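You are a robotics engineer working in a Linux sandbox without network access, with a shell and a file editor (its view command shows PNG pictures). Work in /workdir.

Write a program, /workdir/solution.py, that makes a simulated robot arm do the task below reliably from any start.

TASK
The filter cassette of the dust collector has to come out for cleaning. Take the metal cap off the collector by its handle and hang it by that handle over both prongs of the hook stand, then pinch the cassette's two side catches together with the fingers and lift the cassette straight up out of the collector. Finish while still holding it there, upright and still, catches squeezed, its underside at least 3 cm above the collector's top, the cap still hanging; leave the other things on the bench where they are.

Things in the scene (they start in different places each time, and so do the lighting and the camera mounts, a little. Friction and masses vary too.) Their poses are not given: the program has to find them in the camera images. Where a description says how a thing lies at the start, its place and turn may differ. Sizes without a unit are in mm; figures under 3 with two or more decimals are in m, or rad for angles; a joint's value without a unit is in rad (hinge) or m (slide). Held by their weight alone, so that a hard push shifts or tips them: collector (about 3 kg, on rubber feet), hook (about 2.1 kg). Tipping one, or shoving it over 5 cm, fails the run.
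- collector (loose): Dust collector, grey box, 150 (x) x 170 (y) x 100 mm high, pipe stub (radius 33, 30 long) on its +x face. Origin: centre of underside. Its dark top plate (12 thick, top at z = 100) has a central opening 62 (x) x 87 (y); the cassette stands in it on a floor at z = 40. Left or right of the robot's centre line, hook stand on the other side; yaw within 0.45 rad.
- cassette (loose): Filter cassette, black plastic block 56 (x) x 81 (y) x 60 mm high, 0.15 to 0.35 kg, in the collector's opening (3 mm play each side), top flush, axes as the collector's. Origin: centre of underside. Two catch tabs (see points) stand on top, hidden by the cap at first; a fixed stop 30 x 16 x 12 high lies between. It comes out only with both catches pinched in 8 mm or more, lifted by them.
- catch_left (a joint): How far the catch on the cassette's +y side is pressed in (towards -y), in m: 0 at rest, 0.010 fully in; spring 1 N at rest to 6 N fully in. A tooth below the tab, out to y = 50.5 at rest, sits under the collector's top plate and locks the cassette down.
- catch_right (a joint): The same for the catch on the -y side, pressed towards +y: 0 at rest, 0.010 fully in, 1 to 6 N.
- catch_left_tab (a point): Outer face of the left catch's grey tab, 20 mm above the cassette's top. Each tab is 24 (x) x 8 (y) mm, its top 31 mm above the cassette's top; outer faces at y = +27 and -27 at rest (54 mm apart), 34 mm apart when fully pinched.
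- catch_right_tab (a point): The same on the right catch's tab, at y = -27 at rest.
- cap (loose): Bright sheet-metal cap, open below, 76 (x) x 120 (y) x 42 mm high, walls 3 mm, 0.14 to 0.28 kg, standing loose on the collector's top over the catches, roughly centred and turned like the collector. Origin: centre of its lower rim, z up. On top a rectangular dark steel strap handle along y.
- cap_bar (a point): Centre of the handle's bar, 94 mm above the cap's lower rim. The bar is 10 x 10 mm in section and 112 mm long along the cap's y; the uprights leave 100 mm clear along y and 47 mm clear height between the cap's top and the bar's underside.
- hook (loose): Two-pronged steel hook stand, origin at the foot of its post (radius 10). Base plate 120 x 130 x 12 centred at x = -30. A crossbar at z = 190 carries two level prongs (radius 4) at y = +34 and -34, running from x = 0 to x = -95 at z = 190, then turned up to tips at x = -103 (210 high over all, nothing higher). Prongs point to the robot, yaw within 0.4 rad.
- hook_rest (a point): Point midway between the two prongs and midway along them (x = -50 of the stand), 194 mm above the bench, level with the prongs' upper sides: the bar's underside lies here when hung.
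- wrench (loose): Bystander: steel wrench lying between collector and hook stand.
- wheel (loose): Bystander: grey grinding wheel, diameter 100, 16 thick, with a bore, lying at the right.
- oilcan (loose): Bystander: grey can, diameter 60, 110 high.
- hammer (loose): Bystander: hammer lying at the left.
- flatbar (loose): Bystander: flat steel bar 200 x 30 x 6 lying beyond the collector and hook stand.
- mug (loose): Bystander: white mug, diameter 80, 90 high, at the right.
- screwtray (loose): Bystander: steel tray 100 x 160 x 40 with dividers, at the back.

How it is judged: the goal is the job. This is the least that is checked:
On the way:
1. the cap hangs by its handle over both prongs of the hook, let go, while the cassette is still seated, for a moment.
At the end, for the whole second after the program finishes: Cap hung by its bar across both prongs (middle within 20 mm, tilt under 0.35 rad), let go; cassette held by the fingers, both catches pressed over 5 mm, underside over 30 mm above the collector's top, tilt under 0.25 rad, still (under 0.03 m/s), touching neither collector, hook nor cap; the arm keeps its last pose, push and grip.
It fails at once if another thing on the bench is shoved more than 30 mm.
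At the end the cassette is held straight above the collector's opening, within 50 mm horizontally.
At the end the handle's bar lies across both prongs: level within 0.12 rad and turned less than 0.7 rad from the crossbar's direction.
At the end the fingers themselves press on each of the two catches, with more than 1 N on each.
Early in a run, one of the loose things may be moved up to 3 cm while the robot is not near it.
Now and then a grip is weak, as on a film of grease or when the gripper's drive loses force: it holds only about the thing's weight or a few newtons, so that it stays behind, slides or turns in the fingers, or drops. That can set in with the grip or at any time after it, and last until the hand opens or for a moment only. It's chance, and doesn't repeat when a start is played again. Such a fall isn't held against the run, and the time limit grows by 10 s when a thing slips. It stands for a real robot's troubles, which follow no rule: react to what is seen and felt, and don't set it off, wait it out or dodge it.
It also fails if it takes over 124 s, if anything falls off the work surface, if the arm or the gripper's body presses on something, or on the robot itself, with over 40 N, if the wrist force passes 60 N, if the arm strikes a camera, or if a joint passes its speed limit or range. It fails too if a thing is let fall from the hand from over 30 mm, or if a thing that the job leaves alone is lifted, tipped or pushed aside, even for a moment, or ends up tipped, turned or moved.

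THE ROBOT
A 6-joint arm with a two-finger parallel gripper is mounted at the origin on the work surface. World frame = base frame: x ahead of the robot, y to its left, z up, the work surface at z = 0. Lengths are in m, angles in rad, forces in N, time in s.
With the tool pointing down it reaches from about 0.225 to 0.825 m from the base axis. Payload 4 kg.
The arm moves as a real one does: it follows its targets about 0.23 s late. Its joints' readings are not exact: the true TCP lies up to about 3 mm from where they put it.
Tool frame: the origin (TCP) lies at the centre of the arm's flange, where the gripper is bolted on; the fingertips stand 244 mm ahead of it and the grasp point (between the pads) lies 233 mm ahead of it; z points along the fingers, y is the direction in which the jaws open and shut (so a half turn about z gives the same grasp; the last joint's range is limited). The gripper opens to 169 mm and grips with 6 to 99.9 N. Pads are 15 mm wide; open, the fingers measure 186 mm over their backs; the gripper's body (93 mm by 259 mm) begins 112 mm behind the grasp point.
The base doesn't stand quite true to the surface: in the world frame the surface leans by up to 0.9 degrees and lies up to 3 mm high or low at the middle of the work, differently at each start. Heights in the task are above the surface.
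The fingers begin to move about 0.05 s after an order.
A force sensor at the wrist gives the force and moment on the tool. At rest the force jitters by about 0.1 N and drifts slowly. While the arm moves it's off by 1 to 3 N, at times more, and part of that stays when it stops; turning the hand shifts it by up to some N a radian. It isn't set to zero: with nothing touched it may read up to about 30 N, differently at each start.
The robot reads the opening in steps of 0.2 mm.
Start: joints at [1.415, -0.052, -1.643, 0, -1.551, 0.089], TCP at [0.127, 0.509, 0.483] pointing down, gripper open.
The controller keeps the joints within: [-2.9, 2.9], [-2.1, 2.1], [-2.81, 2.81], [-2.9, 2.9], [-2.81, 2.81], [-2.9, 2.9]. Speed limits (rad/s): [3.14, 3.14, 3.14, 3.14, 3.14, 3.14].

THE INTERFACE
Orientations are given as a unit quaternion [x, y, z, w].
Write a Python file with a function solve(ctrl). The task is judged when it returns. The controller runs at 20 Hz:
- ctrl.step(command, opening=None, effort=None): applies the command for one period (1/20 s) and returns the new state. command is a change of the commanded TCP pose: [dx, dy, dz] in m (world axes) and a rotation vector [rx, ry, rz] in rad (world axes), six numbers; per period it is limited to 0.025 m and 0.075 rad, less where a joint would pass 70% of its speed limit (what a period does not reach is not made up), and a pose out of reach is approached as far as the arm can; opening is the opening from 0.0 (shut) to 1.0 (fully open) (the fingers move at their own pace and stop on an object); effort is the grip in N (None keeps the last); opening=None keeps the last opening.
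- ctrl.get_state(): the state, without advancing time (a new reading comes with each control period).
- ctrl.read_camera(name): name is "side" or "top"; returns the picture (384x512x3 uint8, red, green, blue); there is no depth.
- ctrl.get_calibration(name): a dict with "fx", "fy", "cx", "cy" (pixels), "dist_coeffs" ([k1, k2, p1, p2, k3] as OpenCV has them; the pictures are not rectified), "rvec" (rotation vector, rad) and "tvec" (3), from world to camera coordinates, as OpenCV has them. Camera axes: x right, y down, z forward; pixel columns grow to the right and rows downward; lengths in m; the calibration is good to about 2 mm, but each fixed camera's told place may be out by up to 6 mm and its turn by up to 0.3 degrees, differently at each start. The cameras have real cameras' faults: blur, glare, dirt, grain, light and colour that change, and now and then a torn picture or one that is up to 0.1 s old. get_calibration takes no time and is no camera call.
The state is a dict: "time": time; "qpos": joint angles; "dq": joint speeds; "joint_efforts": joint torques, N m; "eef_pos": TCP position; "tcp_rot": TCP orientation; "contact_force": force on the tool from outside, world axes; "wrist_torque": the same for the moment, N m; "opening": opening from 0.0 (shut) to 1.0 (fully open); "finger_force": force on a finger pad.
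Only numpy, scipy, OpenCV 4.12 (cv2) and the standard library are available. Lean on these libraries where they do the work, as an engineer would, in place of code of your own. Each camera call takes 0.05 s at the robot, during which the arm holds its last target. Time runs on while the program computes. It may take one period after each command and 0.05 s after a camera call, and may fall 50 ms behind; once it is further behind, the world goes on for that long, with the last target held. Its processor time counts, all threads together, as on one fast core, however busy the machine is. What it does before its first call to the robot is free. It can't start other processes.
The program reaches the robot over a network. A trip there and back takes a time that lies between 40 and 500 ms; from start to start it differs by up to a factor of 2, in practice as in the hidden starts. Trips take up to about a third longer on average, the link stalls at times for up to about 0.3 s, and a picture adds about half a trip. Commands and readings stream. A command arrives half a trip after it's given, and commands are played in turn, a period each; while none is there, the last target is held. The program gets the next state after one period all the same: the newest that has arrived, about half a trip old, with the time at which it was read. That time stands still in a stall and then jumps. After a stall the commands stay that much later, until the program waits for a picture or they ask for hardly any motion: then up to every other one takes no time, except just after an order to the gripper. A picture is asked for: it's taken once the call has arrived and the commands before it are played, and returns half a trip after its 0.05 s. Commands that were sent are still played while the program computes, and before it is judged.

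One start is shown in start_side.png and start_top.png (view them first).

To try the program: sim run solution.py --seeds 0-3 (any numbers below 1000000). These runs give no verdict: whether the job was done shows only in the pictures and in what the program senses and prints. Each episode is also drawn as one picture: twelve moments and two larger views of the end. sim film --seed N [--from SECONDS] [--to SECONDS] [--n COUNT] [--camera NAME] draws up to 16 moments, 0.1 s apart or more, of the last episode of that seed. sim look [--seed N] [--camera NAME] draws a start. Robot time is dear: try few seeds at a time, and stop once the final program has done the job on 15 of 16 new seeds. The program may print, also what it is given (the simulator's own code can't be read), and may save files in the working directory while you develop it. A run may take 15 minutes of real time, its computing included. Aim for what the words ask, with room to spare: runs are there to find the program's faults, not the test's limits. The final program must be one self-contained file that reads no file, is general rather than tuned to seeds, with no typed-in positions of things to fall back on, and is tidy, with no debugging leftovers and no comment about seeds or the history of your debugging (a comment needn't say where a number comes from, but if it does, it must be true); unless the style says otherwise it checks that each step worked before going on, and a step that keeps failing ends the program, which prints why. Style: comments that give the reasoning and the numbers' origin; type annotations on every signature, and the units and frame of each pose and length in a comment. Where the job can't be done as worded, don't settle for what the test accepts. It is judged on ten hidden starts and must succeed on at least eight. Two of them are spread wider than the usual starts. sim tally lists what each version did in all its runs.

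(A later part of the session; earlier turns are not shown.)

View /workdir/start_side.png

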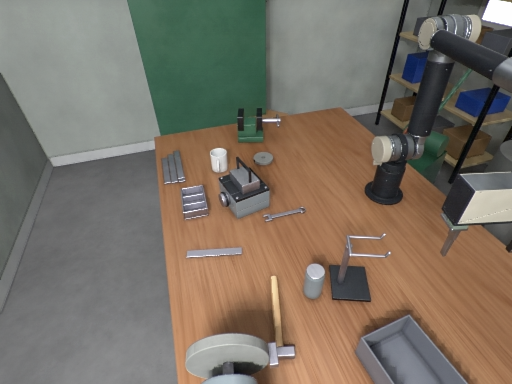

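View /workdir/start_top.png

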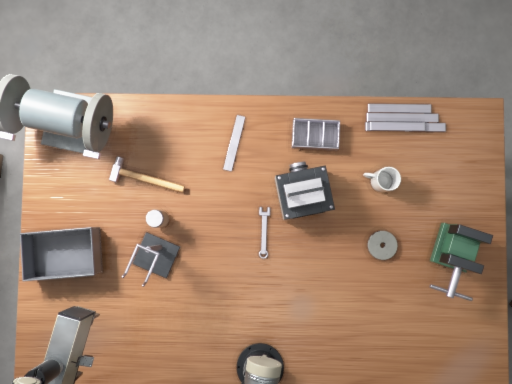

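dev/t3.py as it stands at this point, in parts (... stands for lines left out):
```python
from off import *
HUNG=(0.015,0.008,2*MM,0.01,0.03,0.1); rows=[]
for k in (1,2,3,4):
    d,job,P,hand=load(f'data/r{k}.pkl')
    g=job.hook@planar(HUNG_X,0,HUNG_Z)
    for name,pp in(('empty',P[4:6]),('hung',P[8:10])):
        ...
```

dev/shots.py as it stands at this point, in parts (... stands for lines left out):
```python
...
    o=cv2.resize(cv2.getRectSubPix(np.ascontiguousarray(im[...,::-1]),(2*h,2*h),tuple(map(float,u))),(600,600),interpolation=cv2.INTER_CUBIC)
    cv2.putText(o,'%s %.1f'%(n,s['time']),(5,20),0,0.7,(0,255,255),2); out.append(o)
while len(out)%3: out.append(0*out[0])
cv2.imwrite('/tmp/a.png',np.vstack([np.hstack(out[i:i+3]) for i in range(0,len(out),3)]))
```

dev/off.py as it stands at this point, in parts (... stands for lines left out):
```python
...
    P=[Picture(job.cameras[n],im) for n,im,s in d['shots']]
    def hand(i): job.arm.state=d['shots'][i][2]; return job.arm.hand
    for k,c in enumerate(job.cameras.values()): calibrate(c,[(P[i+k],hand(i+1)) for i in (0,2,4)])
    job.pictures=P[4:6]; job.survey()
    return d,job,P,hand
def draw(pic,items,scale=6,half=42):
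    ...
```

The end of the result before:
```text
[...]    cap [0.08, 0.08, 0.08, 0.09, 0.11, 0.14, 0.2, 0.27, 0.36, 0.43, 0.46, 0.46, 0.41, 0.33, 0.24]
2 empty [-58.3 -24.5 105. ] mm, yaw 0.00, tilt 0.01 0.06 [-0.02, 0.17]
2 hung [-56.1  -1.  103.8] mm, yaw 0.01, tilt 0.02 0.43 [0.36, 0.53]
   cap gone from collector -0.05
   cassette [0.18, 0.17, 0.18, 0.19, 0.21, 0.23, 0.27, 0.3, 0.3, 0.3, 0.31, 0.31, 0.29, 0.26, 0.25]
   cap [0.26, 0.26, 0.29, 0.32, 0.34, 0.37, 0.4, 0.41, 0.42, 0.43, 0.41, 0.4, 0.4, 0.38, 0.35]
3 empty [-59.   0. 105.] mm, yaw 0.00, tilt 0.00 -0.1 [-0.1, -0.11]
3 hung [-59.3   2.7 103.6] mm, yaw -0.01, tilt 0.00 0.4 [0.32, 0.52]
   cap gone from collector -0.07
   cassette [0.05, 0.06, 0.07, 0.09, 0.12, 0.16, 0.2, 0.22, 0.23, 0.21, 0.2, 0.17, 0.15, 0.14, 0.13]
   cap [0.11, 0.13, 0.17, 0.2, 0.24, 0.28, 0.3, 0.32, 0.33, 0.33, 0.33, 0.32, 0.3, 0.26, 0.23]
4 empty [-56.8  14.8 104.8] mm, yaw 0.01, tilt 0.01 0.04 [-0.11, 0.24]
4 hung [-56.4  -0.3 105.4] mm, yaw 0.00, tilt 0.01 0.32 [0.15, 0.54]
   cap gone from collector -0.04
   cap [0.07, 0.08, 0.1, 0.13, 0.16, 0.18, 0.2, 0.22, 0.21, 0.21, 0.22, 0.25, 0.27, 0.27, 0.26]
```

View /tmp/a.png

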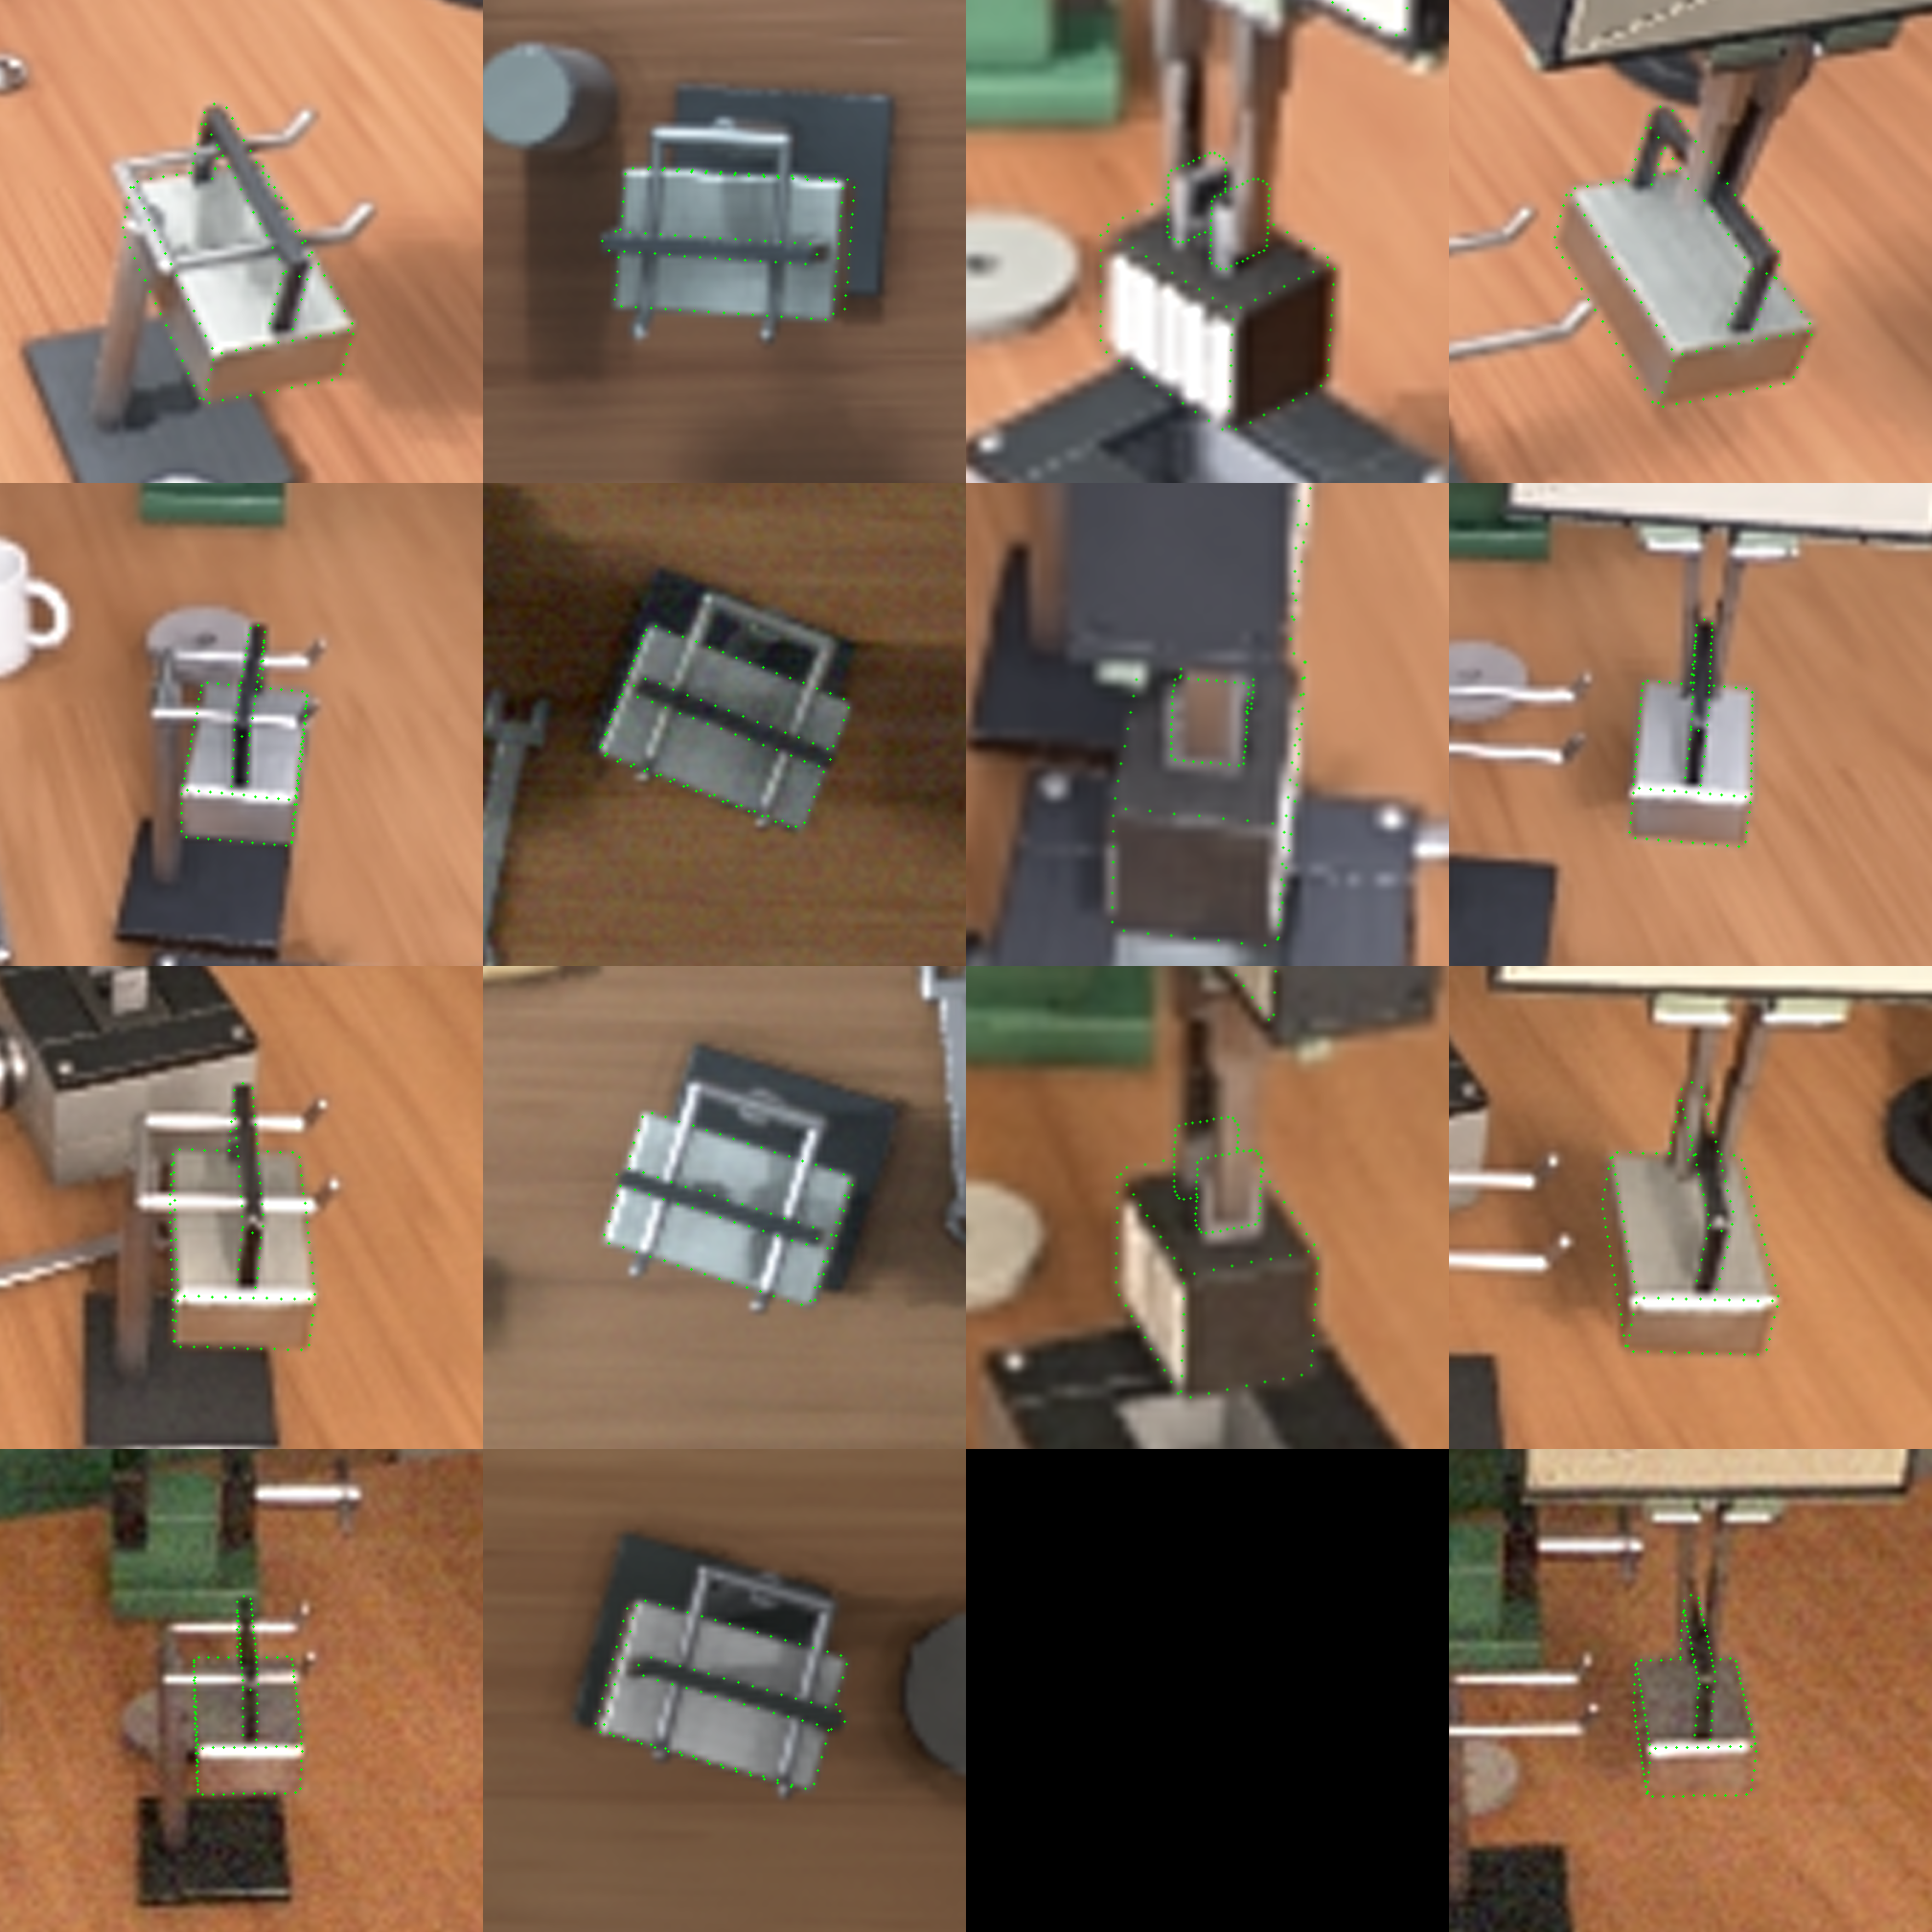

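```bash
cd /workdir/dev; cat > t4.py <<'E'
from off import *
import glob
rows=[]
for k in (0,1,2,3,4):
    d,job,P,hand=load(f'data/r{k}.pkl')
    cap=refine(P[4:6],CAP,job.cap,ON_BENCH,2).frame
    col=job.collector.copy(); col[2,3]=cap[2,3]-0.1
    col=refine(P[5:6],COLLECTOR,col,SLID,2,0,[(CAP,cap)]).frame
    print(k,'free cap z - col z',round((cap[2,3]-job.collector[2,3])*1e3,1),end=' | ')
    pic=P[4]; 
    for name,z,sy in (('far top',100,-85),('near top',100,85),('near 88',88,85),('near 0',0,85)):
        p=np.c_[np.linspace(-65,65,30),np.full(30,sy),np.full(30,z)]*MM; t=np.tile([1.,0,0],(30,1))
        px,n=pic.camera.edges(col,p,t); f,w=pic.nearest_edges(px,n,1.5); up=pic.camera.project(apply(col,p+[0,0,MM]))-px
        print(name,round(float(np.median(((f-px)*n).sum(1)/(up*n).sum(1))),1),round(float(w.mean()),2),end='; ')
    print()
    rows.append(draw(pic,[(COLLECTOR,col),(CAP,cap)],9,36))
cv2.imwrite('/tmp/a.png',np.vstack([np.hstack(rows[:3]),np.hstack(rows[2:])]))
E
python3 t4.py
```

View /tmp/a.png

```text
0 free cap z - col z 96.8 | far top 0.2 0.17; near top 0.8 0.29; near 88 4.6 0.85; near 0 6.0 0.59; 
1 free cap z - col z 96.8 | far top -1.1 0.24; near top 1.3 0.5; near 88 4.1 0.42; near 0 2.2 0.67; 
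2 free cap z - col z 95.8 | far top 1.4 0.09; near top -5.9 0.6; near 88 5.6 0.83; near 0 5.5 0.71; 
3 free cap z - col z 96.4 | far top 0.6 0.1; near top -7.6 0.65; near 88 4.2 0.81; near 0 5.5 0.27; 
4 free cap z - col z 96.9 | far top 3.8 0.41; near top -6.6 0.57; near 88 4.8 0.81; near 0 5.9 0.53;
```

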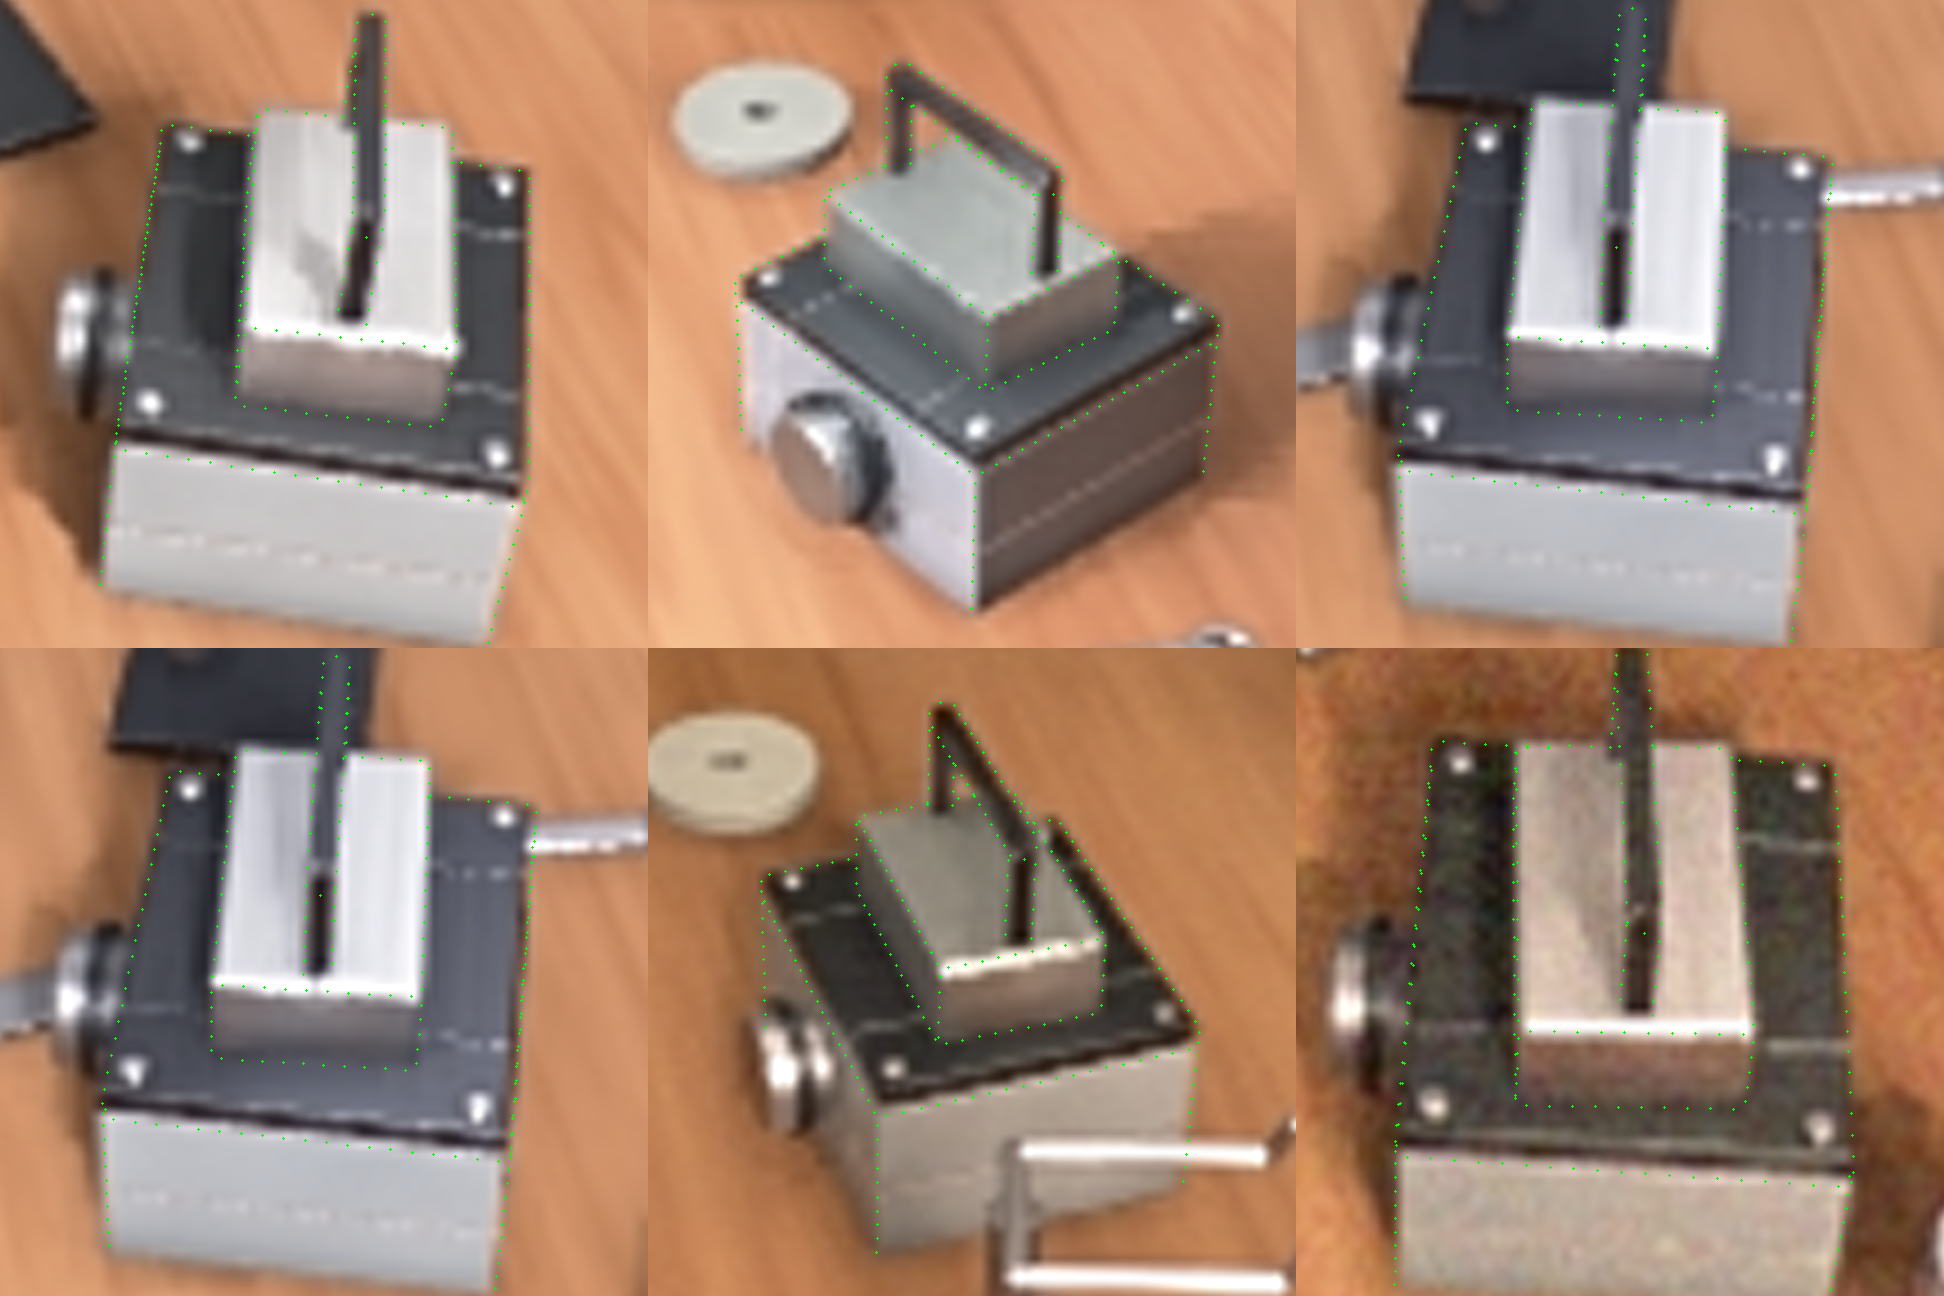

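```bash
cd /workdir; python3 - <<'E'
s=open('solution.py').read()
def rep(a,b):
    global s
    assert s.count(a)==1,(s.count(a),a); s=s.replace(a,b)
rep('''    """The task's sizes (mm). The lowest edges are left out, as they lie in the box's own shadow."""
    return Shape().box((-75, -85, 88), (75, 85, 100), True).box((-75, -85, 4), (75, 85, 88), omit="-z")''',
'''    """The task's sizes (mm), except that in pictures the dark plate meets the grey box at z = 92."""
    return Shape().box((-75, -85, 92), (75, 85, 100), True).box((-75, -85, 4), (75, 85, 92), omit="-z")''')
rep('''# Support is the mean edge evidence along a model's visible edges. In practice pictures a thing at
# its true pose scored 0.3 to 0.7, and a pose with nothing there about 0.1 or less.
FAINT, SEEN, CLEAR = 0.15, 0.25, 0.40''','''# Support is the mean edge evidence along a model's visible edges. With both cameras, a thing at its
# true pose was measured to score 0.3 to 0.6, and a pose with nothing there about 0.1 or less.
FAINT, SEEN, CLEAR = 0.15, 0.2, 0.3''')
a=s.index("    scores = []\n    for picture in pictures:\n        points, tangents = shape.visible(frame"); b=s.index("def search(")
s=s[:a]+"    return Fit(frame, support(pictures, shape, frame, others))\n\n\n"+s[b:]
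rep('''def refine(pictures''','''def support(pictures: Sequence[Picture], shape: Shape, frame: Array, others: Obstacles = ()) -> float:
    """The pictures' support for a shape at this world pose."""
    scores = []
    for picture in pictures:
        points, tangents = shape.visible(frame, picture.camera.eye, others)
        if len(points):
            pixels, normals = picture.camera.edges(frame, points, tangents)
            scores.extend(picture.evidence(pixels[:, None], normals).ravel())
    return float(np.sum(scores)) / max(len(scores), 40)  # A few samples prove little.


def refine(pictures''')
rep('''    return f"{(frame[:3, 3] / MM).round(1)} mm, yaw {yaw_of(frame):.2f}, tilt {tilt_of(frame):.2f}"''',
'''    x, y, z = frame[:3, 3] / MM
    return f"({x:.1f}, {y:.1f}, {z:.1f}) mm, yaw {yaw_of(frame):.2f}, tilt {tilt_of(frame):.2f}"''')
rep("BUMP = 14.0  # N; well above the sensor's 1 to 3 N of error in motion, and far below the 60 N limit",
    "BUMP = 18.0  # N; twice the 9 N measured when the catches are pinched, and far below the 60 N limit")
a=s.index("    def feel_down("); b=s.index("# ----------------------------------------------------------------------------------------"+"----- Job")
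s=s[:a]+'''    def set_down(self, goal: Array, stride: float, count: int) -> bool:
        """Lower a load to the hand's world pose `goal`, then in strides (m); True once it rests.

        The arm is stiff (about 8 N/mm was measured) and its readings come late, so the force is read
        at rest after each stride. 1.2 N is just under the weight of the lightest load; after the
        longer first move, 4 N allows for the error that motion leaves in the sensor.
        """
        up, before = -goal[:3, 2], self.state["contact_force"]
        self.move(goal, 0.04)
        self.wait(lambda: self.is_still() and (self.hand[:3, 3] - goal[:3, 3]) @ up < 4 * MM, 1.5)
        free = self.force()
        if (free - before) @ up > 4.0:
            return True
        for _ in range(count):
            self.nudge(-stride * up)
            if (self.force() - free) @ up > 1.2:
                return True
        return False


'''+s[b:]
a=s.index("# ----------------------------------------------------------------------------------------"+"----- Job")
s=s[:a]+'''# --------------------------------------------------------------------------------------------- Job

TRIES = 4
GRIP = 20.0  # N; over three times the catches' 6 N, and many times either load's weight
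DOWN = pose(rotvec=(np.pi, 0, 0))  # The hand pointing down, its jaws along the parent frame's y.

# World poses of the hand. At this height the fingertips pass 39 mm above the hook, the tallest thing.
TRAVEL_Z = 0.26
LOOKOUT = planar(0.28, 0, TRAVEL_Z) @ DOWN  # Drawn in, clear of both cameras' view of the work.
SHOW_HAND = [planar(0.52, y, TRAVEL_Z, np.pi / 2) @ DOWN for y in (0.22, -0.22)]  # Broadside to "side".
REACHABLE = (0.26, 0.83), (-0.55, 0.55)  # World x and y ranges searched for things.

# How far a pose may be from its guess: x, y, z (m) and turns about them (rad), in the thing's frame.
ON_BENCH = (0.03, 0.03, 4 * MM, 0.008, 0.008, 0.2)  # The bench is up to 3 mm off and leans 0.016 rad.
SLID = (0.02, 0.02, 0.3 * MM, 0.002, 0.002, 0.1)  # Still on the same surface.
STANDING = (0.02, 0.02, 1.5 * MM, 0.003, 0.003, 0.1)  # On a surface that has been located.
HANGING = (0.015, 0.008, 2 * MM, 0.01, 0.03, 0.1)
FALLEN = (0.02, 0.02, 0.01, 0.15, 0.15, 0.2)
CAP_IN_HAND = (1.5 * MM, 1.5 * MM, 8 * MM, 0.02, 0.01, 0.01)  # A load slides down and turns about
CASSETTE_IN_HAND = (2 * MM, 1 * MM, 8 * MM, 0.01, 0.03, 0.01)  # the jaws' axis; the pads fix the rest.

# Heights in the collector's frame, from the task.
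COLLECTOR_TOP, COLLECTOR_FLOOR = 100 * MM, 40 * MM

# In the cap's frame. The bar is held 5 mm deeper than the pads' middle, 16 mm from the fingertips.
BAR_Z, CAP_GRASP_Z = 94 * MM, 89 * MM
RIM_CORNERS = np.array([(x, y, 0) for x in (-38, 38) for y in (-60, 60)]) * MM
CAP_OPENING = 38 * MM  # 14 mm of room on either side of the bar

# Places of the cap's origin in the hook's frame; the bar's underside is 89 mm above that origin.
HUNG_X = -59 * MM  # Midway between the cap touching the post (-48) and 20 mm from hook_rest (-70).
HUNG_Z = (194 - 89) * MM
# The bar passes the tips from 210 mm up, and the cap's top passes under the prongs up to 233 mm.
# Keeping to the upper end leaves room for the bar to slide down in the fingers.
ENTRY_Z = (226 - 89) * MM
CARRY_Z = 150 * MM  # 19 mm above the tabs, and above every bystander
FRONT_X = -180 * MM  # The cap is 39 mm short of the tips.
BESIDE_Y = 150 * MM  # However it is turned, the cap is 40 mm from the nearer prong.

# The hand in the cassette's frame: the tabs reach from 60 to 91 mm, and the fingertips stay at 68 mm.
CASSETTE_GRASP = planar(0, 0, 79 * MM) @ DOWN
CASSETTE_OPENING = 78 * MM  # 12 mm of room outside each tab
PINCHED = (25 * MM, 36 * MM)  # Gap between the pads: at 36 mm even the lesser catch is 8 mm in.
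# The cassette's underside at the end, in the collector's frame. A cassette that slid 23 mm would be
# out of the fingers, so one that is still in them is more than the 30 mm asked for above the top.
RAISED_Z = COLLECTOR_TOP + 56 * MM


def overhead(hand: Array) -> Array:
    """The hand's world pose at travel height, straight above or below the world pose given."""
    return planar(0, 0, TRAVEL_Z - hand[2, 3]) @ hand


class Job:
    """The steps of the task."""

    def __init__(self, ctrl: Any) -> None:
        self.ctrl = ctrl
        self.arm = Arm(ctrl)
        self.cameras = {name: Camera(ctrl.get_calibration(name)) for name in ("side", "top")}
        self.collector = self.hook = self.cap = np.eye(4)  # World poses as last seen; set by survey().
        self.overview: list[Picture] = []  # Pictures from the lookout, left for the next step to use.

    def run(self) -> None:
        """The whole job."""
        self.retry("calibrating the cameras", self.calibrate_cameras)
        self.retry("finding the things", self.survey)
        self.retry("hanging the cap", self.hang_cap)
        self.retry("lifting the cassette", self.lift_cassette)

    def retry(self, what: str, step: Callable[[], None]) -> None:
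        """Run a step until it passes without a setback."""
        for attempt in range(1, TRIES + 1):
            try:
                return step()
            except Setback as setback:
                self.say(f"{what}, try {attempt}: {setback}")
        raise Failure(f"{what} failed {TRIES} times")

    def say(self, text: str) -> None:
        """Log a line."""
        print(f"{self.arm.state['time']:5.1f} s  {text}")

    def stand_back(self, opening: float, bearing: float = 0.0) -> None:
        """Open to this gap (m), rise, and go to the lookout, swung round the base by `bearing` (rad)."""
        self.arm.open(opening)
        self.arm.move(overhead(self.arm.target))
        self.arm.travel(planar(0, 0, 0, bearing) @ LOOKOUT)

    def grip_is_firm(self) -> bool:
        """Whether the pads press with most of the force that was asked for."""
        return self.arm.state["finger_force"] > 0.75 * GRIP

    # Seeing

    def look(self, *names: str) -> list[Picture]:
        """Pictures from these cameras, or from both."""
        images = {name: self.ctrl.read_camera(name) for name in names or self.cameras}
        self.arm.state = self.ctrl.get_state()
        return [Picture(self.cameras[name], image) for name, image in images.items()]

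    def take_overview(self) -> list[Picture]:
        """The pictures that the last step left, or else new ones."""
        pictures, self.overview = self.overview or self.look(), []
        return pictures

    def calibrate_cameras(self) -> None:
        """Show the hand on both sides of the work and at the lookout, and fit the cameras to it."""
        self.arm.open(CAP_OPENING, wait=False)
        views = []
        for goal in (*SHOW_HAND, LOOKOUT):
            self.arm.travel(goal)
            self.overview = self.look()
            views += [(picture, self.arm.hand) for picture in self.overview]
        for name, camera in self.cameras.items():
            if not calibrate(camera, [view for view in views if view[0].camera is camera]):
                raise Setback(f"the {name} camera did not show the hand clearly")

    def survey(self) -> None:
        """Find the hook, the collector and the cap on it."""
        pictures = self.take_overview()
        yaws = np.arange(-0.7, 0.71, 0.1)  # rad; the stated 0.45 and some to spare
        hook, both = (best_of([refine(pictures, shape, guess, ON_BENCH, 4, 0.075)
                               for guess in search(pictures, shape, np.eye(4), *REACHABLE, yaws)[:3]])
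                      for shape in (HOOK, CAPPED_COLLECTOR))
        # The cap is only roughly centred, so each of the two gets a fit of its own.
        on_top = planar(0, 0, COLLECTOR_TOP)
        collector = refine(pictures, COLLECTOR, planar(*both.frame[:2, 3], 0, yaw_of(both.frame)), ON_BENCH,
                           4, 0.075, [(CAP, both.frame @ on_top)])
        cap = refine(pictures, CAP, collector.frame @ on_top, STANDING, 4, 0.1)
        for name, fit in (("hook", hook), ("collector", collector), ("cap", cap)):
            self.say(f"{name} at {describe(fit.frame)}, support {fit.support:.2f}")
            if fit.support < SEEN:
                raise Setback(f"the {name} was not found")
        self.hook, self.collector, self.cap = hook.frame, collector.frame, cap.frame

    def update(self, name: str, pictures: Sequence[Picture], shape: Shape, frame: Array, spread: Vector,
               others: Obstacles = ()) -> Array:
        """The world pose `frame`, or a new one if the pictures clearly show that the thing has moved.

        Without clear evidence the old pose stands: a single oblique view can be out by 4 mm in height.
        The 14 px searched cover a shift of 3 cm in the nearest part of the side view.
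        """
        others = [(HAND, self.arm.hand), *others]
        fit = refine(pictures, shape, frame, spread, 14, min(spread[5], 0.1), others)
        change = relative(frame, fit.frame)
        shifted = np.linalg.norm(change[:3, 3]) > 4.5 * MM or np.linalg.norm(rotvec_of(change)) > 0.06
        old = support(pictures, shape, frame, others)
        print("      DBG", name, describe(change), round(fit.support, 2), round(old, 2))
        if not shifted or fit.support < max(SEEN, old + 0.05):
            return frame
        self.say(f"{name} has moved by {describe(change)}, support {fit.support:.2f}")
        return fit.frame

    def grasp_now(self, pictures: Sequence[Picture], shape: Shape, grasp: Array, spread: Vector) -> Array:
        """The hand's pose in its load's frame, which was `grasp` unless the load has slid."""
        hand = self.arm.hand
        return relative(self.update("the load", pictures, shape, hand @ np.linalg.inv(grasp), spread), hand)

    def find_cap(self, pictures: Sequence[Picture], near: Array) -> Array | None:
        """The cap's world pose: hung, still where it was, or fallen around `near` (world, m)."""
        others = [(COLLECTOR, self.collector), (HAND, self.arm.hand)]
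        fit = best_of([refine(pictures, CAP, self.hook @ planar(x, 0, HUNG_Z), HANGING, 6, 0.1, others)
                       for x in (HUNG_X, HUNG_X - 0.025)])
        if fit.support < SEEN:
            fit = refine(pictures, CAP, self.cap, STANDING, 6, 0.1, others)
            # A fallen cap stands on the bench or the collector, or leans on the hook's base or the tabs.
            upright = [planar(0, 0, self.collector[2, 3] + z) for z in (0, COLLECTOR_TOP)]
            leaning = [pose((0, 0, rest[2, 3] + rise), lean) for rest, rise in zip(upright, (8 * MM, 20 * MM))
                       for lean in ((0.3, 0, 0), (-0.3, 0, 0), (0, 0.35, 0), (0, -0.35, 0))]
            area = [(middle - 0.14, middle + 0.14) for middle in near[:2]]
            for rest in upright + leaning:
                if fit.support > CLEAR + 0.1:
                    break
                for guess in search(pictures, CAP, rest, *area, np.arange(0, np.pi, 0.13))[:2]:
                    rough = refine(pictures, CAP, guess, FALLEN, 4, 0.075, others)
                    fallen = refine(pictures, CAP, rough.frame, FALLEN, 2, 0.0, others)
                    if self.cap_could_rest(fallen.frame) and fallen.support > max(fit.support + 0.03, CLEAR):
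                        fit = fallen
        self.say(f"cap at {describe(relative(self.hook, fit.frame))} from the hook, support {fit.support:.2f}")
        return fit.frame if fit.support > SEEN else None

    def cap_could_rest(self, frame: Array) -> bool:
        """Whether a cap at this world pose touches the bench, the hook's base or the collector."""
        cap = relative(self.collector, frame)
        lowest = apply(cap, RIM_CORNERS)[:, 2].min()
        on_collector = np.abs(cap[:2, 3]).max() < 0.1 and abs(lowest - COLLECTOR_TOP) < 0.035
        return bool(tilt_of(cap) < 0.6 and (on_collector or -0.012 < lowest < 0.02))

    def find_cassette(self, pictures: Sequence[Picture]) -> Array:
        """The cassette's pose in the collector's frame: seated, caught part of the way in, or on top."""
        others = [(COLLECTOR, self.collector), (HAND, self.arm.hand)]
        fit = best_of([refine(pictures, CASSETTE, self.collector @ planar(0, 0, z),
                              (4 * MM, 4 * MM, 5 * MM, 0.03, 0.03, 0.05), 3, 0.05, others)
                       for z in np.linspace(COLLECTOR_FLOOR, COLLECTOR_TOP, 7)])
        seat = relative(self.collector, fit.frame)
        self.say(f"cassette at {describe(seat)} from the collector, support {fit.support:.2f}")
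        if fit.support < SEEN:
            raise Setback("the cassette is not to be seen in or on the collector")
        # The collector's fit rests on more edges, and the opening holds a seated cassette to 3 mm.
        return planar(0, 0, COLLECTOR_FLOOR) if seat[2, 3] < COLLECTOR_FLOOR + 6 * MM else seat

    # The cap

    def hang_cap(self) -> None:
        """One try at hanging the cap. Whatever happens, it ends with a look at where the cap is."""
        trouble = "the cap does not hang as it should"
        try:
            grasp = self.grasp_cap()
            if self.bar_on_prongs():
                self.arm.move(planar(0, 0, 0.012) @ self.arm.target)
            else:
                grasp = self.enter_hook(self.carry_to_hook(grasp))
            self.lay_on_prongs(grasp)
        except Setback as setback:
            trouble = str(setback)
            if self.arm.held_width:  # Letting go here would drop it.
                raise Failure(f"{trouble} while it held the cap") from setback
        near = self.arm.hand
        # From its usual place the hand would hide a cap that fell close to the base.
        close_in = np.hypot(*near[:2, 3]) < 0.42 and relative(self.hook, near)[0, 3] < -0.1
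        self.stand_back(CAP_OPENING, bearing_of(near) - np.copysign(0.9, near[1, 3]) if close_in else 0.0)
        for _ in range(2):
            self.overview = self.look()
            if (cap := self.find_cap(self.overview, near[:3, 3])) is not None:
                break
        else:
            raise Failure(f"{trouble}, and no upright cap is to be seen near there")
        self.cap = facing(cap, self.hook)
        # The task allows 20 mm from hook_rest (x = -50 mm) and a turn of 0.7 rad; keep well within.
        cap = relative(self.hook, self.cap)
        x, y, _ = apply(cap, np.array([0, 0, BAR_Z]))
        if not (self.bar_on_prongs() and np.hypot(x + 50 * MM, y) < 16 * MM and abs(yaw_of(cap)) < 0.3):
            raise Setback(trouble)

    def bar_on_prongs(self) -> bool:
        """Whether the cap, as last seen, hangs level on both prongs, anywhere along them."""
        cap = relative(self.hook, self.cap)
        x, y, z = cap[:3, 3]
        return bool(-0.105 < x < -0.03 and abs(y) < 0.02 and abs(z - HUNG_Z) < 8 * MM and tilt_of(cap) < 0.1)

    def grasp_cap(self) -> Array:
        """Grip the bar from above; returns the hand's pose in the cap's frame."""
        arm, cap = self.arm, facing(self.cap, self.hook)
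        # The pads square the cap up about its bar, so the jaws can be level however it leans.
        across = unit(np.cross(cap[:3, 1], (0, 0, 1)))
        bar = cap @ planar(0, 0, BAR_Z)
        bar[:3, :3] = np.c_[across, cap[:3, 1], np.cross(across, cap[:3, 1])]
        # Of the two equal grasps, take the one that keeps the last joint nearer its middle.
        twist = sum(bearing_of(frame) - yaw_of(frame) for frame in (bar, self.hook))
        grasp = planar(0, 0, CAP_GRASP_Z, np.copysign(np.pi / 2, twist)) @ DOWN
        goal = bar @ planar(0, 0, -BAR_Z) @ grasp
        arm.travel(overhead(goal))
        self.cap = self.update("the cap", self.look("side"), CAP, cap, SLID, [(COLLECTOR, self.collector)])
        goal = self.cap @ relative(cap, goal)
        arm.move(overhead(goal))
        arm.reach(goal, 0.07, arm.state["contact_force"])
        for _ in range(TRIES):
            arm.close(GRIP)
            if not 7 * MM < arm.opening < 15 * MM:
                raise Setback(f"the fingers closed to {arm.opening / MM:.1f} mm, not on the 10 mm bar")
            if self.grip_is_firm():
                arm.held_width = 5 * MM
                return grasp
            self.say("the grip on the bar is weak; gripping again")
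            arm.open(CAP_OPENING)
        raise Setback("the grip stays weak")

    def carry_to_hook(self, grasp: Array) -> Array:
        """Lift the cap and take it round to the hook's front; `grasp` is the hand in the cap's frame."""
        arm = self.arm
        start = arm.target @ np.linalg.inv(grasp)  # The cap's world pose.
        x, y, z = relative(self.hook, start)[:3, 3]
        if FRONT_X + 0.02 < x < 0 and abs(y) < 0.11:  # Under the prongs: out to the front before going up.
            arm.move(planar(0, 0, 0.025) @ arm.target, 0.06)
            arm.move(self.hook @ planar(FRONT_X, y, z + 0.025) @ grasp, 0.06)
            x = FRONT_X
        else:
            # Straight up until even the low end of a leaning cap is at carrying height.
            arm.reach(planar(0, 0, max(CARRY_Z - z + 0.06 * tilt_of(start), 0.02)) @ arm.target, 0.1)
            if not self.grip_is_firm():
                grasp = self.grasp_now(self.look("side"), CAP, grasp, CAP_IN_HAND)
                arm.set_down(planar(0, 0, 4 * MM) @ start @ grasp, 2 * MM, 4)
                arm.open(CAP_OPENING)
                raise Setback("the grip went weak, so the cap was put back")
        if x > FRONT_X:
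            beside = np.copysign(BESIDE_Y, y)
            if abs(y) < BESIDE_Y:
                arm.move(self.hook @ planar(x, beside, CARRY_Z) @ grasp, 0.2)
            arm.move(self.hook @ planar(FRONT_X, beside, CARRY_Z) @ grasp, 0.22)
        arm.reach(self.hook @ planar(FRONT_X, 0, CARRY_Z) @ grasp, 0.22)
        return grasp

    def enter_hook(self, grasp: Array) -> Array:
        """Look again and pass the bar over the tips; takes and returns the hand in the cap's frame."""
        arm, pictures = self.arm, self.look("side")
        grasp = self.grasp_now(pictures, CAP, grasp, CAP_IN_HAND)
        self.hook = self.update("the hook", pictures, HOOK, self.hook, SLID)
        calm = arm.state["contact_force"]
        arm.move(self.hook @ planar(FRONT_X + 0.03, 0, ENTRY_Z) @ grasp, 0.1)
        arm.move(self.hook @ planar(HUNG_X, 0, ENTRY_Z) @ grasp, 0.08, calm)
        return grasp

    def lay_on_prongs(self, grasp: Array) -> None:
        """Lower the bar until the prongs are felt, and let go; `grasp` is the hand in the cap's frame."""
        arm = self.arm
        arm.move(self.hook @ planar(HUNG_X, 0, relative(self.hook, arm.target @ np.linalg.inv(grasp))[2, 3]) @ grasp, 0.06)
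        if not arm.set_down(self.hook @ planar(HUNG_X, 0, HUNG_Z + 3 * MM) @ grasp, 1.5 * MM, 8):
            raise Setback("the hand felt no prongs")
        arm.open(CAP_OPENING)

    # The cassette

    def lift_cassette(self) -> None:
        """One try at pinching the catches and raising the cassette."""
        arm = self.arm
        if not self.overview:
            self.stand_back(CASSETTE_OPENING)
        pictures = self.take_overview()
        self.collector = self.update("the collector", pictures, COLLECTOR, self.collector, SLID)
        seat = self.find_cassette(pictures)
        goal = self.collector @ seat @ CASSETTE_GRASP
        arm.open(CASSETTE_OPENING, wait=False)
        arm.travel(overhead(goal))
        arm.reach(goal, 0.08, arm.state["contact_force"])
        calm = arm.force()
        self.pinch(calm)
        # Straight up from where the pinch has centred it, along the collector's own axis.
        x, y, _ = relative(self.collector, arm.target @ np.linalg.inv(CASSETTE_GRASP))[:3, 3]
        try:
            arm.reach(self.collector @ planar(x, y, RAISED_Z) @ CASSETTE_GRASP, 0.06, calm)
        except Setback as setback:
            if arm.held_width and relative(goal, arm.hand)[2, 3] < -0.025:  # Too high to let go.
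                raise Failure(f"{setback} while it held the cassette") from setback
            raise
        grasp = self.grasp_now(self.look("side"), PINCHED_CASSETTE, CASSETTE_GRASP, CASSETTE_IN_HAND)
        arm.wait(arm.is_still, 1.0)
        slid = grasp[2, 3] > CASSETTE_GRASP[2, 3] + 8 * MM or tilt_of(grasp @ DOWN) > 0.15
        if self.grip_is_firm() and arm.opening < PINCHED[1] and not slid:
            return
        # Back into the opening, or onto its rim if that is met. Teeth that have sprung out stop it
        # about 20 mm above the floor, so it is let go just above that.
        if not arm.set_down(self.collector @ planar(x, y, COLLECTOR_TOP + 3 * MM) @ grasp, 3 * MM, 3):
            arm.reach(self.collector @ planar(x, y, COLLECTOR_FLOOR + 24 * MM) @ grasp, 0.03, calm)
        raise Setback("the grip went weak, so the cassette was put back")

    def pinch(self, calm: Array) -> None:
        """Press both catches in, with the hand centred on them; `calm` is the free force (world, N)."""
        arm = self.arm
        jaws = arm.target[:3, 1]
        for _ in range(TRIES):
            arm.close(GRIP)
            for _ in range(6):
                # Off centre by more than the cassette's play, the hand is pushed towards the middle.
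                push = (arm.force() - calm) @ jaws
                if abs(push) < 3.0:
                    break
                arm.nudge(np.copysign(MM, push) * jaws)
            self.say(f"tabs pinched to {arm.opening / MM:.1f} mm with {arm.state['finger_force']:.1f} N")
            if arm.opening < PINCHED[0]:
                raise Setback("the fingers missed the tabs")
            if arm.opening < PINCHED[1] and self.grip_is_firm():
                arm.held_width = PINCHED[0]
                return
            arm.open(CASSETTE_OPENING)
        raise Setback("the catches do not go in")


def solve(ctrl: Any) -> None:
    """Do the job, or print why it had to be given up."""
    job = Job(ctrl)
    try:
        job.run()
        job.say("done: the cap hangs and the cassette is held above the collector")
    except Failure as failure:
        job.say(f"giving up: {failure}")
'''
open('solution.py','w').write(s)
E
sed -i 's/job.pictures=/job.overview=/' dev/off.py; dev/go.sh 4,8,9,11 | grep -v -e drawn -e printed -e TAG
```

```text
seed 4: ran (48.03 s, 1.5 s of it while the program computed)
  peaks (forces smoothed over 0.04 s; joint_speed as a share of its limit): {'wrist_N': 7.31, 'joint_speed': 0.59}
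     11.3 s  hook at (543.3, -260.4, 3.9) mm, yaw -0.26, tilt 0.00, support 0.51
     11.3 s  collector at (574.3, 281.6, 1.1) mm, yaw -0.38, tilt 0.00, support 0.45
     11.3 s  cap at (579.6, 288.9, 101.0) mm, yaw -0.33, tilt 0.00, support 0.59
          DBG the cap (-0.2, 0.1, -0.0) mm, yaw -0.00, tilt 0.00 0.54 0.54
          DBG the load (-0.0, -0.1, 4.7) mm, yaw -0.00, tilt 0.01 0.24 0.2
          DBG the hook (-0.1, -0.5, -0.0) mm, yaw -0.00, tilt 0.00 0.48 0.48
     36.1 s  cap at (-56.3, -0.9, 105.7) mm, yaw 0.00, tilt 0.01 from the hook, support 0.33
          DBG the collector (-0.0, -0.4, -0.1) mm, yaw -0.00, tilt 0.00 0.51 0.51
     36.1 s  cassette at (0.7, 4.0, 45.1) mm, yaw -0.00, tilt 0.01 from the collector, support 0.35
     43.0 s  tabs pinched to 31.5 mm with 20.0 N
          DBG the load (1.2, -0.1, 5.7) mm, yaw -0.00, tilt 0.01 0.25 0.15
     46.2 s  the load has moved by (1.2, -0.1, 5.7) mm, yaw -0.00, tilt 0.01, support 0.25
     46.4 s  done: the cap hangs and the cassette is held above the collector
seed 8: ran (48.03 s, 1.68 s of it while the program computed)
  peaks (forces smoothed over 0.04 s; joint_speed as a share of its limit): {'wrist_N': 7.4, 'joint_speed': 0.55}
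     11.4 s  hook at (616.1, -309.6, 1.1) mm, yaw -0.11, tilt 0.00, support 0.49
     11.4 s  collector at (534.7, 296.3, 0.1) mm, yaw 0.25, tilt 0.01, support 0.42
     11.4 s  cap at (534.8, 302.6, 100.8) mm, yaw 0.23, tilt 0.01, support 0.50
          DBG the cap (-0.1, -0.5, 0.0) mm, yaw 0.00, tilt 0.00 0.36 0.36
          DBG the load (-0.3, -0.1, 4.2) mm, yaw -0.00, tilt 0.01 0.23 0.18
          DBG the hook (-0.5, -0.2, -0.0) mm, yaw -0.00, tilt 0.00 0.48 0.47
     36.5 s  cap at (-58.6, -1.0, 101.6) mm, yaw -0.01, tilt 0.01 from the hook, support 0.29
          DBG the collector (0.1, -0.1, -0.0) mm, yaw 0.00, tilt 0.00 0.47 0.47
     36.5 s  cassette at (1.8, 0.9, 43.6) mm, yaw 0.03, tilt 0.02 from the collector, support 0.41
     43.0 s  tabs pinched to 31.5 mm with 20.0 N
          DBG the load (1.2, -0.5, -1.8) mm, yaw -0.01, tilt 0.00 0.18 0.16
     46.4 s  done: the cap hangs and the cassette is held above the collector
seed 9: ran (51.73 s, 1.53 s of it while the program computed)
  peaks (forces smoothed over 0.04 s; joint_speed as a share of its limit): {'wrist_N': 6.54, 'joint_speed': 0.55}
     12.2 s  hook at (510.8, 246.9, 0.4) mm, yaw 0.33, tilt 0.01, support 0.47
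     12.2 s  collector at (625.8, -127.2, -3.2) mm, yaw 0.25, tilt 0.00, support 0.52
     12.2 s  cap at (626.8, -118.2, 97.9) mm, yaw 0.23, tilt 0.00, support 0.49
          DBG the cap (-0.6, -0.6, -0.0) mm, yaw 0.01, tilt 0.00 0.35 0.35
          DBG the load (-0.6, -0.0, 3.2) mm, yaw -0.00, tilt 0.00 0.47 0.41
          DBG the hook (-0.1, 0.3, -0.0) mm, yaw 0.01, tilt 0.00 0.48 0.47
     39.6 s  cap at (-57.6, 0.7, 104.4) mm, yaw -0.01, tilt 0.00 from the hook, support 0.42
          DBG the collector (-0.1, -0.2, -0.0) mm, yaw -0.00, tilt 0.00 0.56 0.56
     39.6 s  cassette at (0.5, 0.8, 42.3) mm, yaw -0.00, tilt 0.00 from the collector, support 0.39
     46.4 s  tabs pinched to 31.5 mm with 20.0 N
          DBG the load (-1.3, 0.1, 1.8) mm, yaw -0.00, tilt 0.02 0.23 0.21
     50.0 s  done: the cap hangs and the cassette is held above the collector
seed 11: ran (48.99 s, 1.37 s of it while the program computed)
  peaks (forces smoothed over 0.04 s; joint_speed as a share of its limit): {'wrist_N': 8.19, 'joint_speed': 0.56}
     11.3 s  hook at (473.3, -183.8, -2.3) mm, yaw -0.30, tilt 0.00, support 0.53
     11.3 s  collector at (392.7, 283.4, -10.9) mm, yaw -0.43, tilt 0.00, support 0.42
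     11.3 s  cap at (392.0, 285.5, 91.0) mm, yaw -0.41, tilt 0.00, support 0.49
          DBG the cap (-0.1, -3.5, -0.0) mm, yaw 0.00, tilt 0.00 0.42 0.39
          DBG the load (1.0, -0.4, 7.7) mm, yaw -0.00, tilt 0.01 0.33 0.28
          DBG the hook (-0.5, -0.4, -0.0) mm, yaw -0.00, tilt 0.00 0.52 0.53
     37.3 s  cap at (-58.6, -2.4, 105.6) mm, yaw 0.00, tilt 0.00 from the hook, support 0.36
          DBG the collector (-0.0, -0.3, -0.1) mm, yaw 0.00, tilt 0.00 0.49 0.49
     37.3 s  cassette at (-0.2, 6.6, 49.0) mm, yaw -0.00, tilt 0.02 from the collector, support 0.39
     44.0 s  tabs pinched to 31.3 mm with 20.0 N
          DBG the load (1.8, -0.2, -2.7) mm, yaw -0.00, tilt 0.01 0.28 0.25
     47.4 s  done: the cap hangs and the cassette is held above the collector
4 run
```

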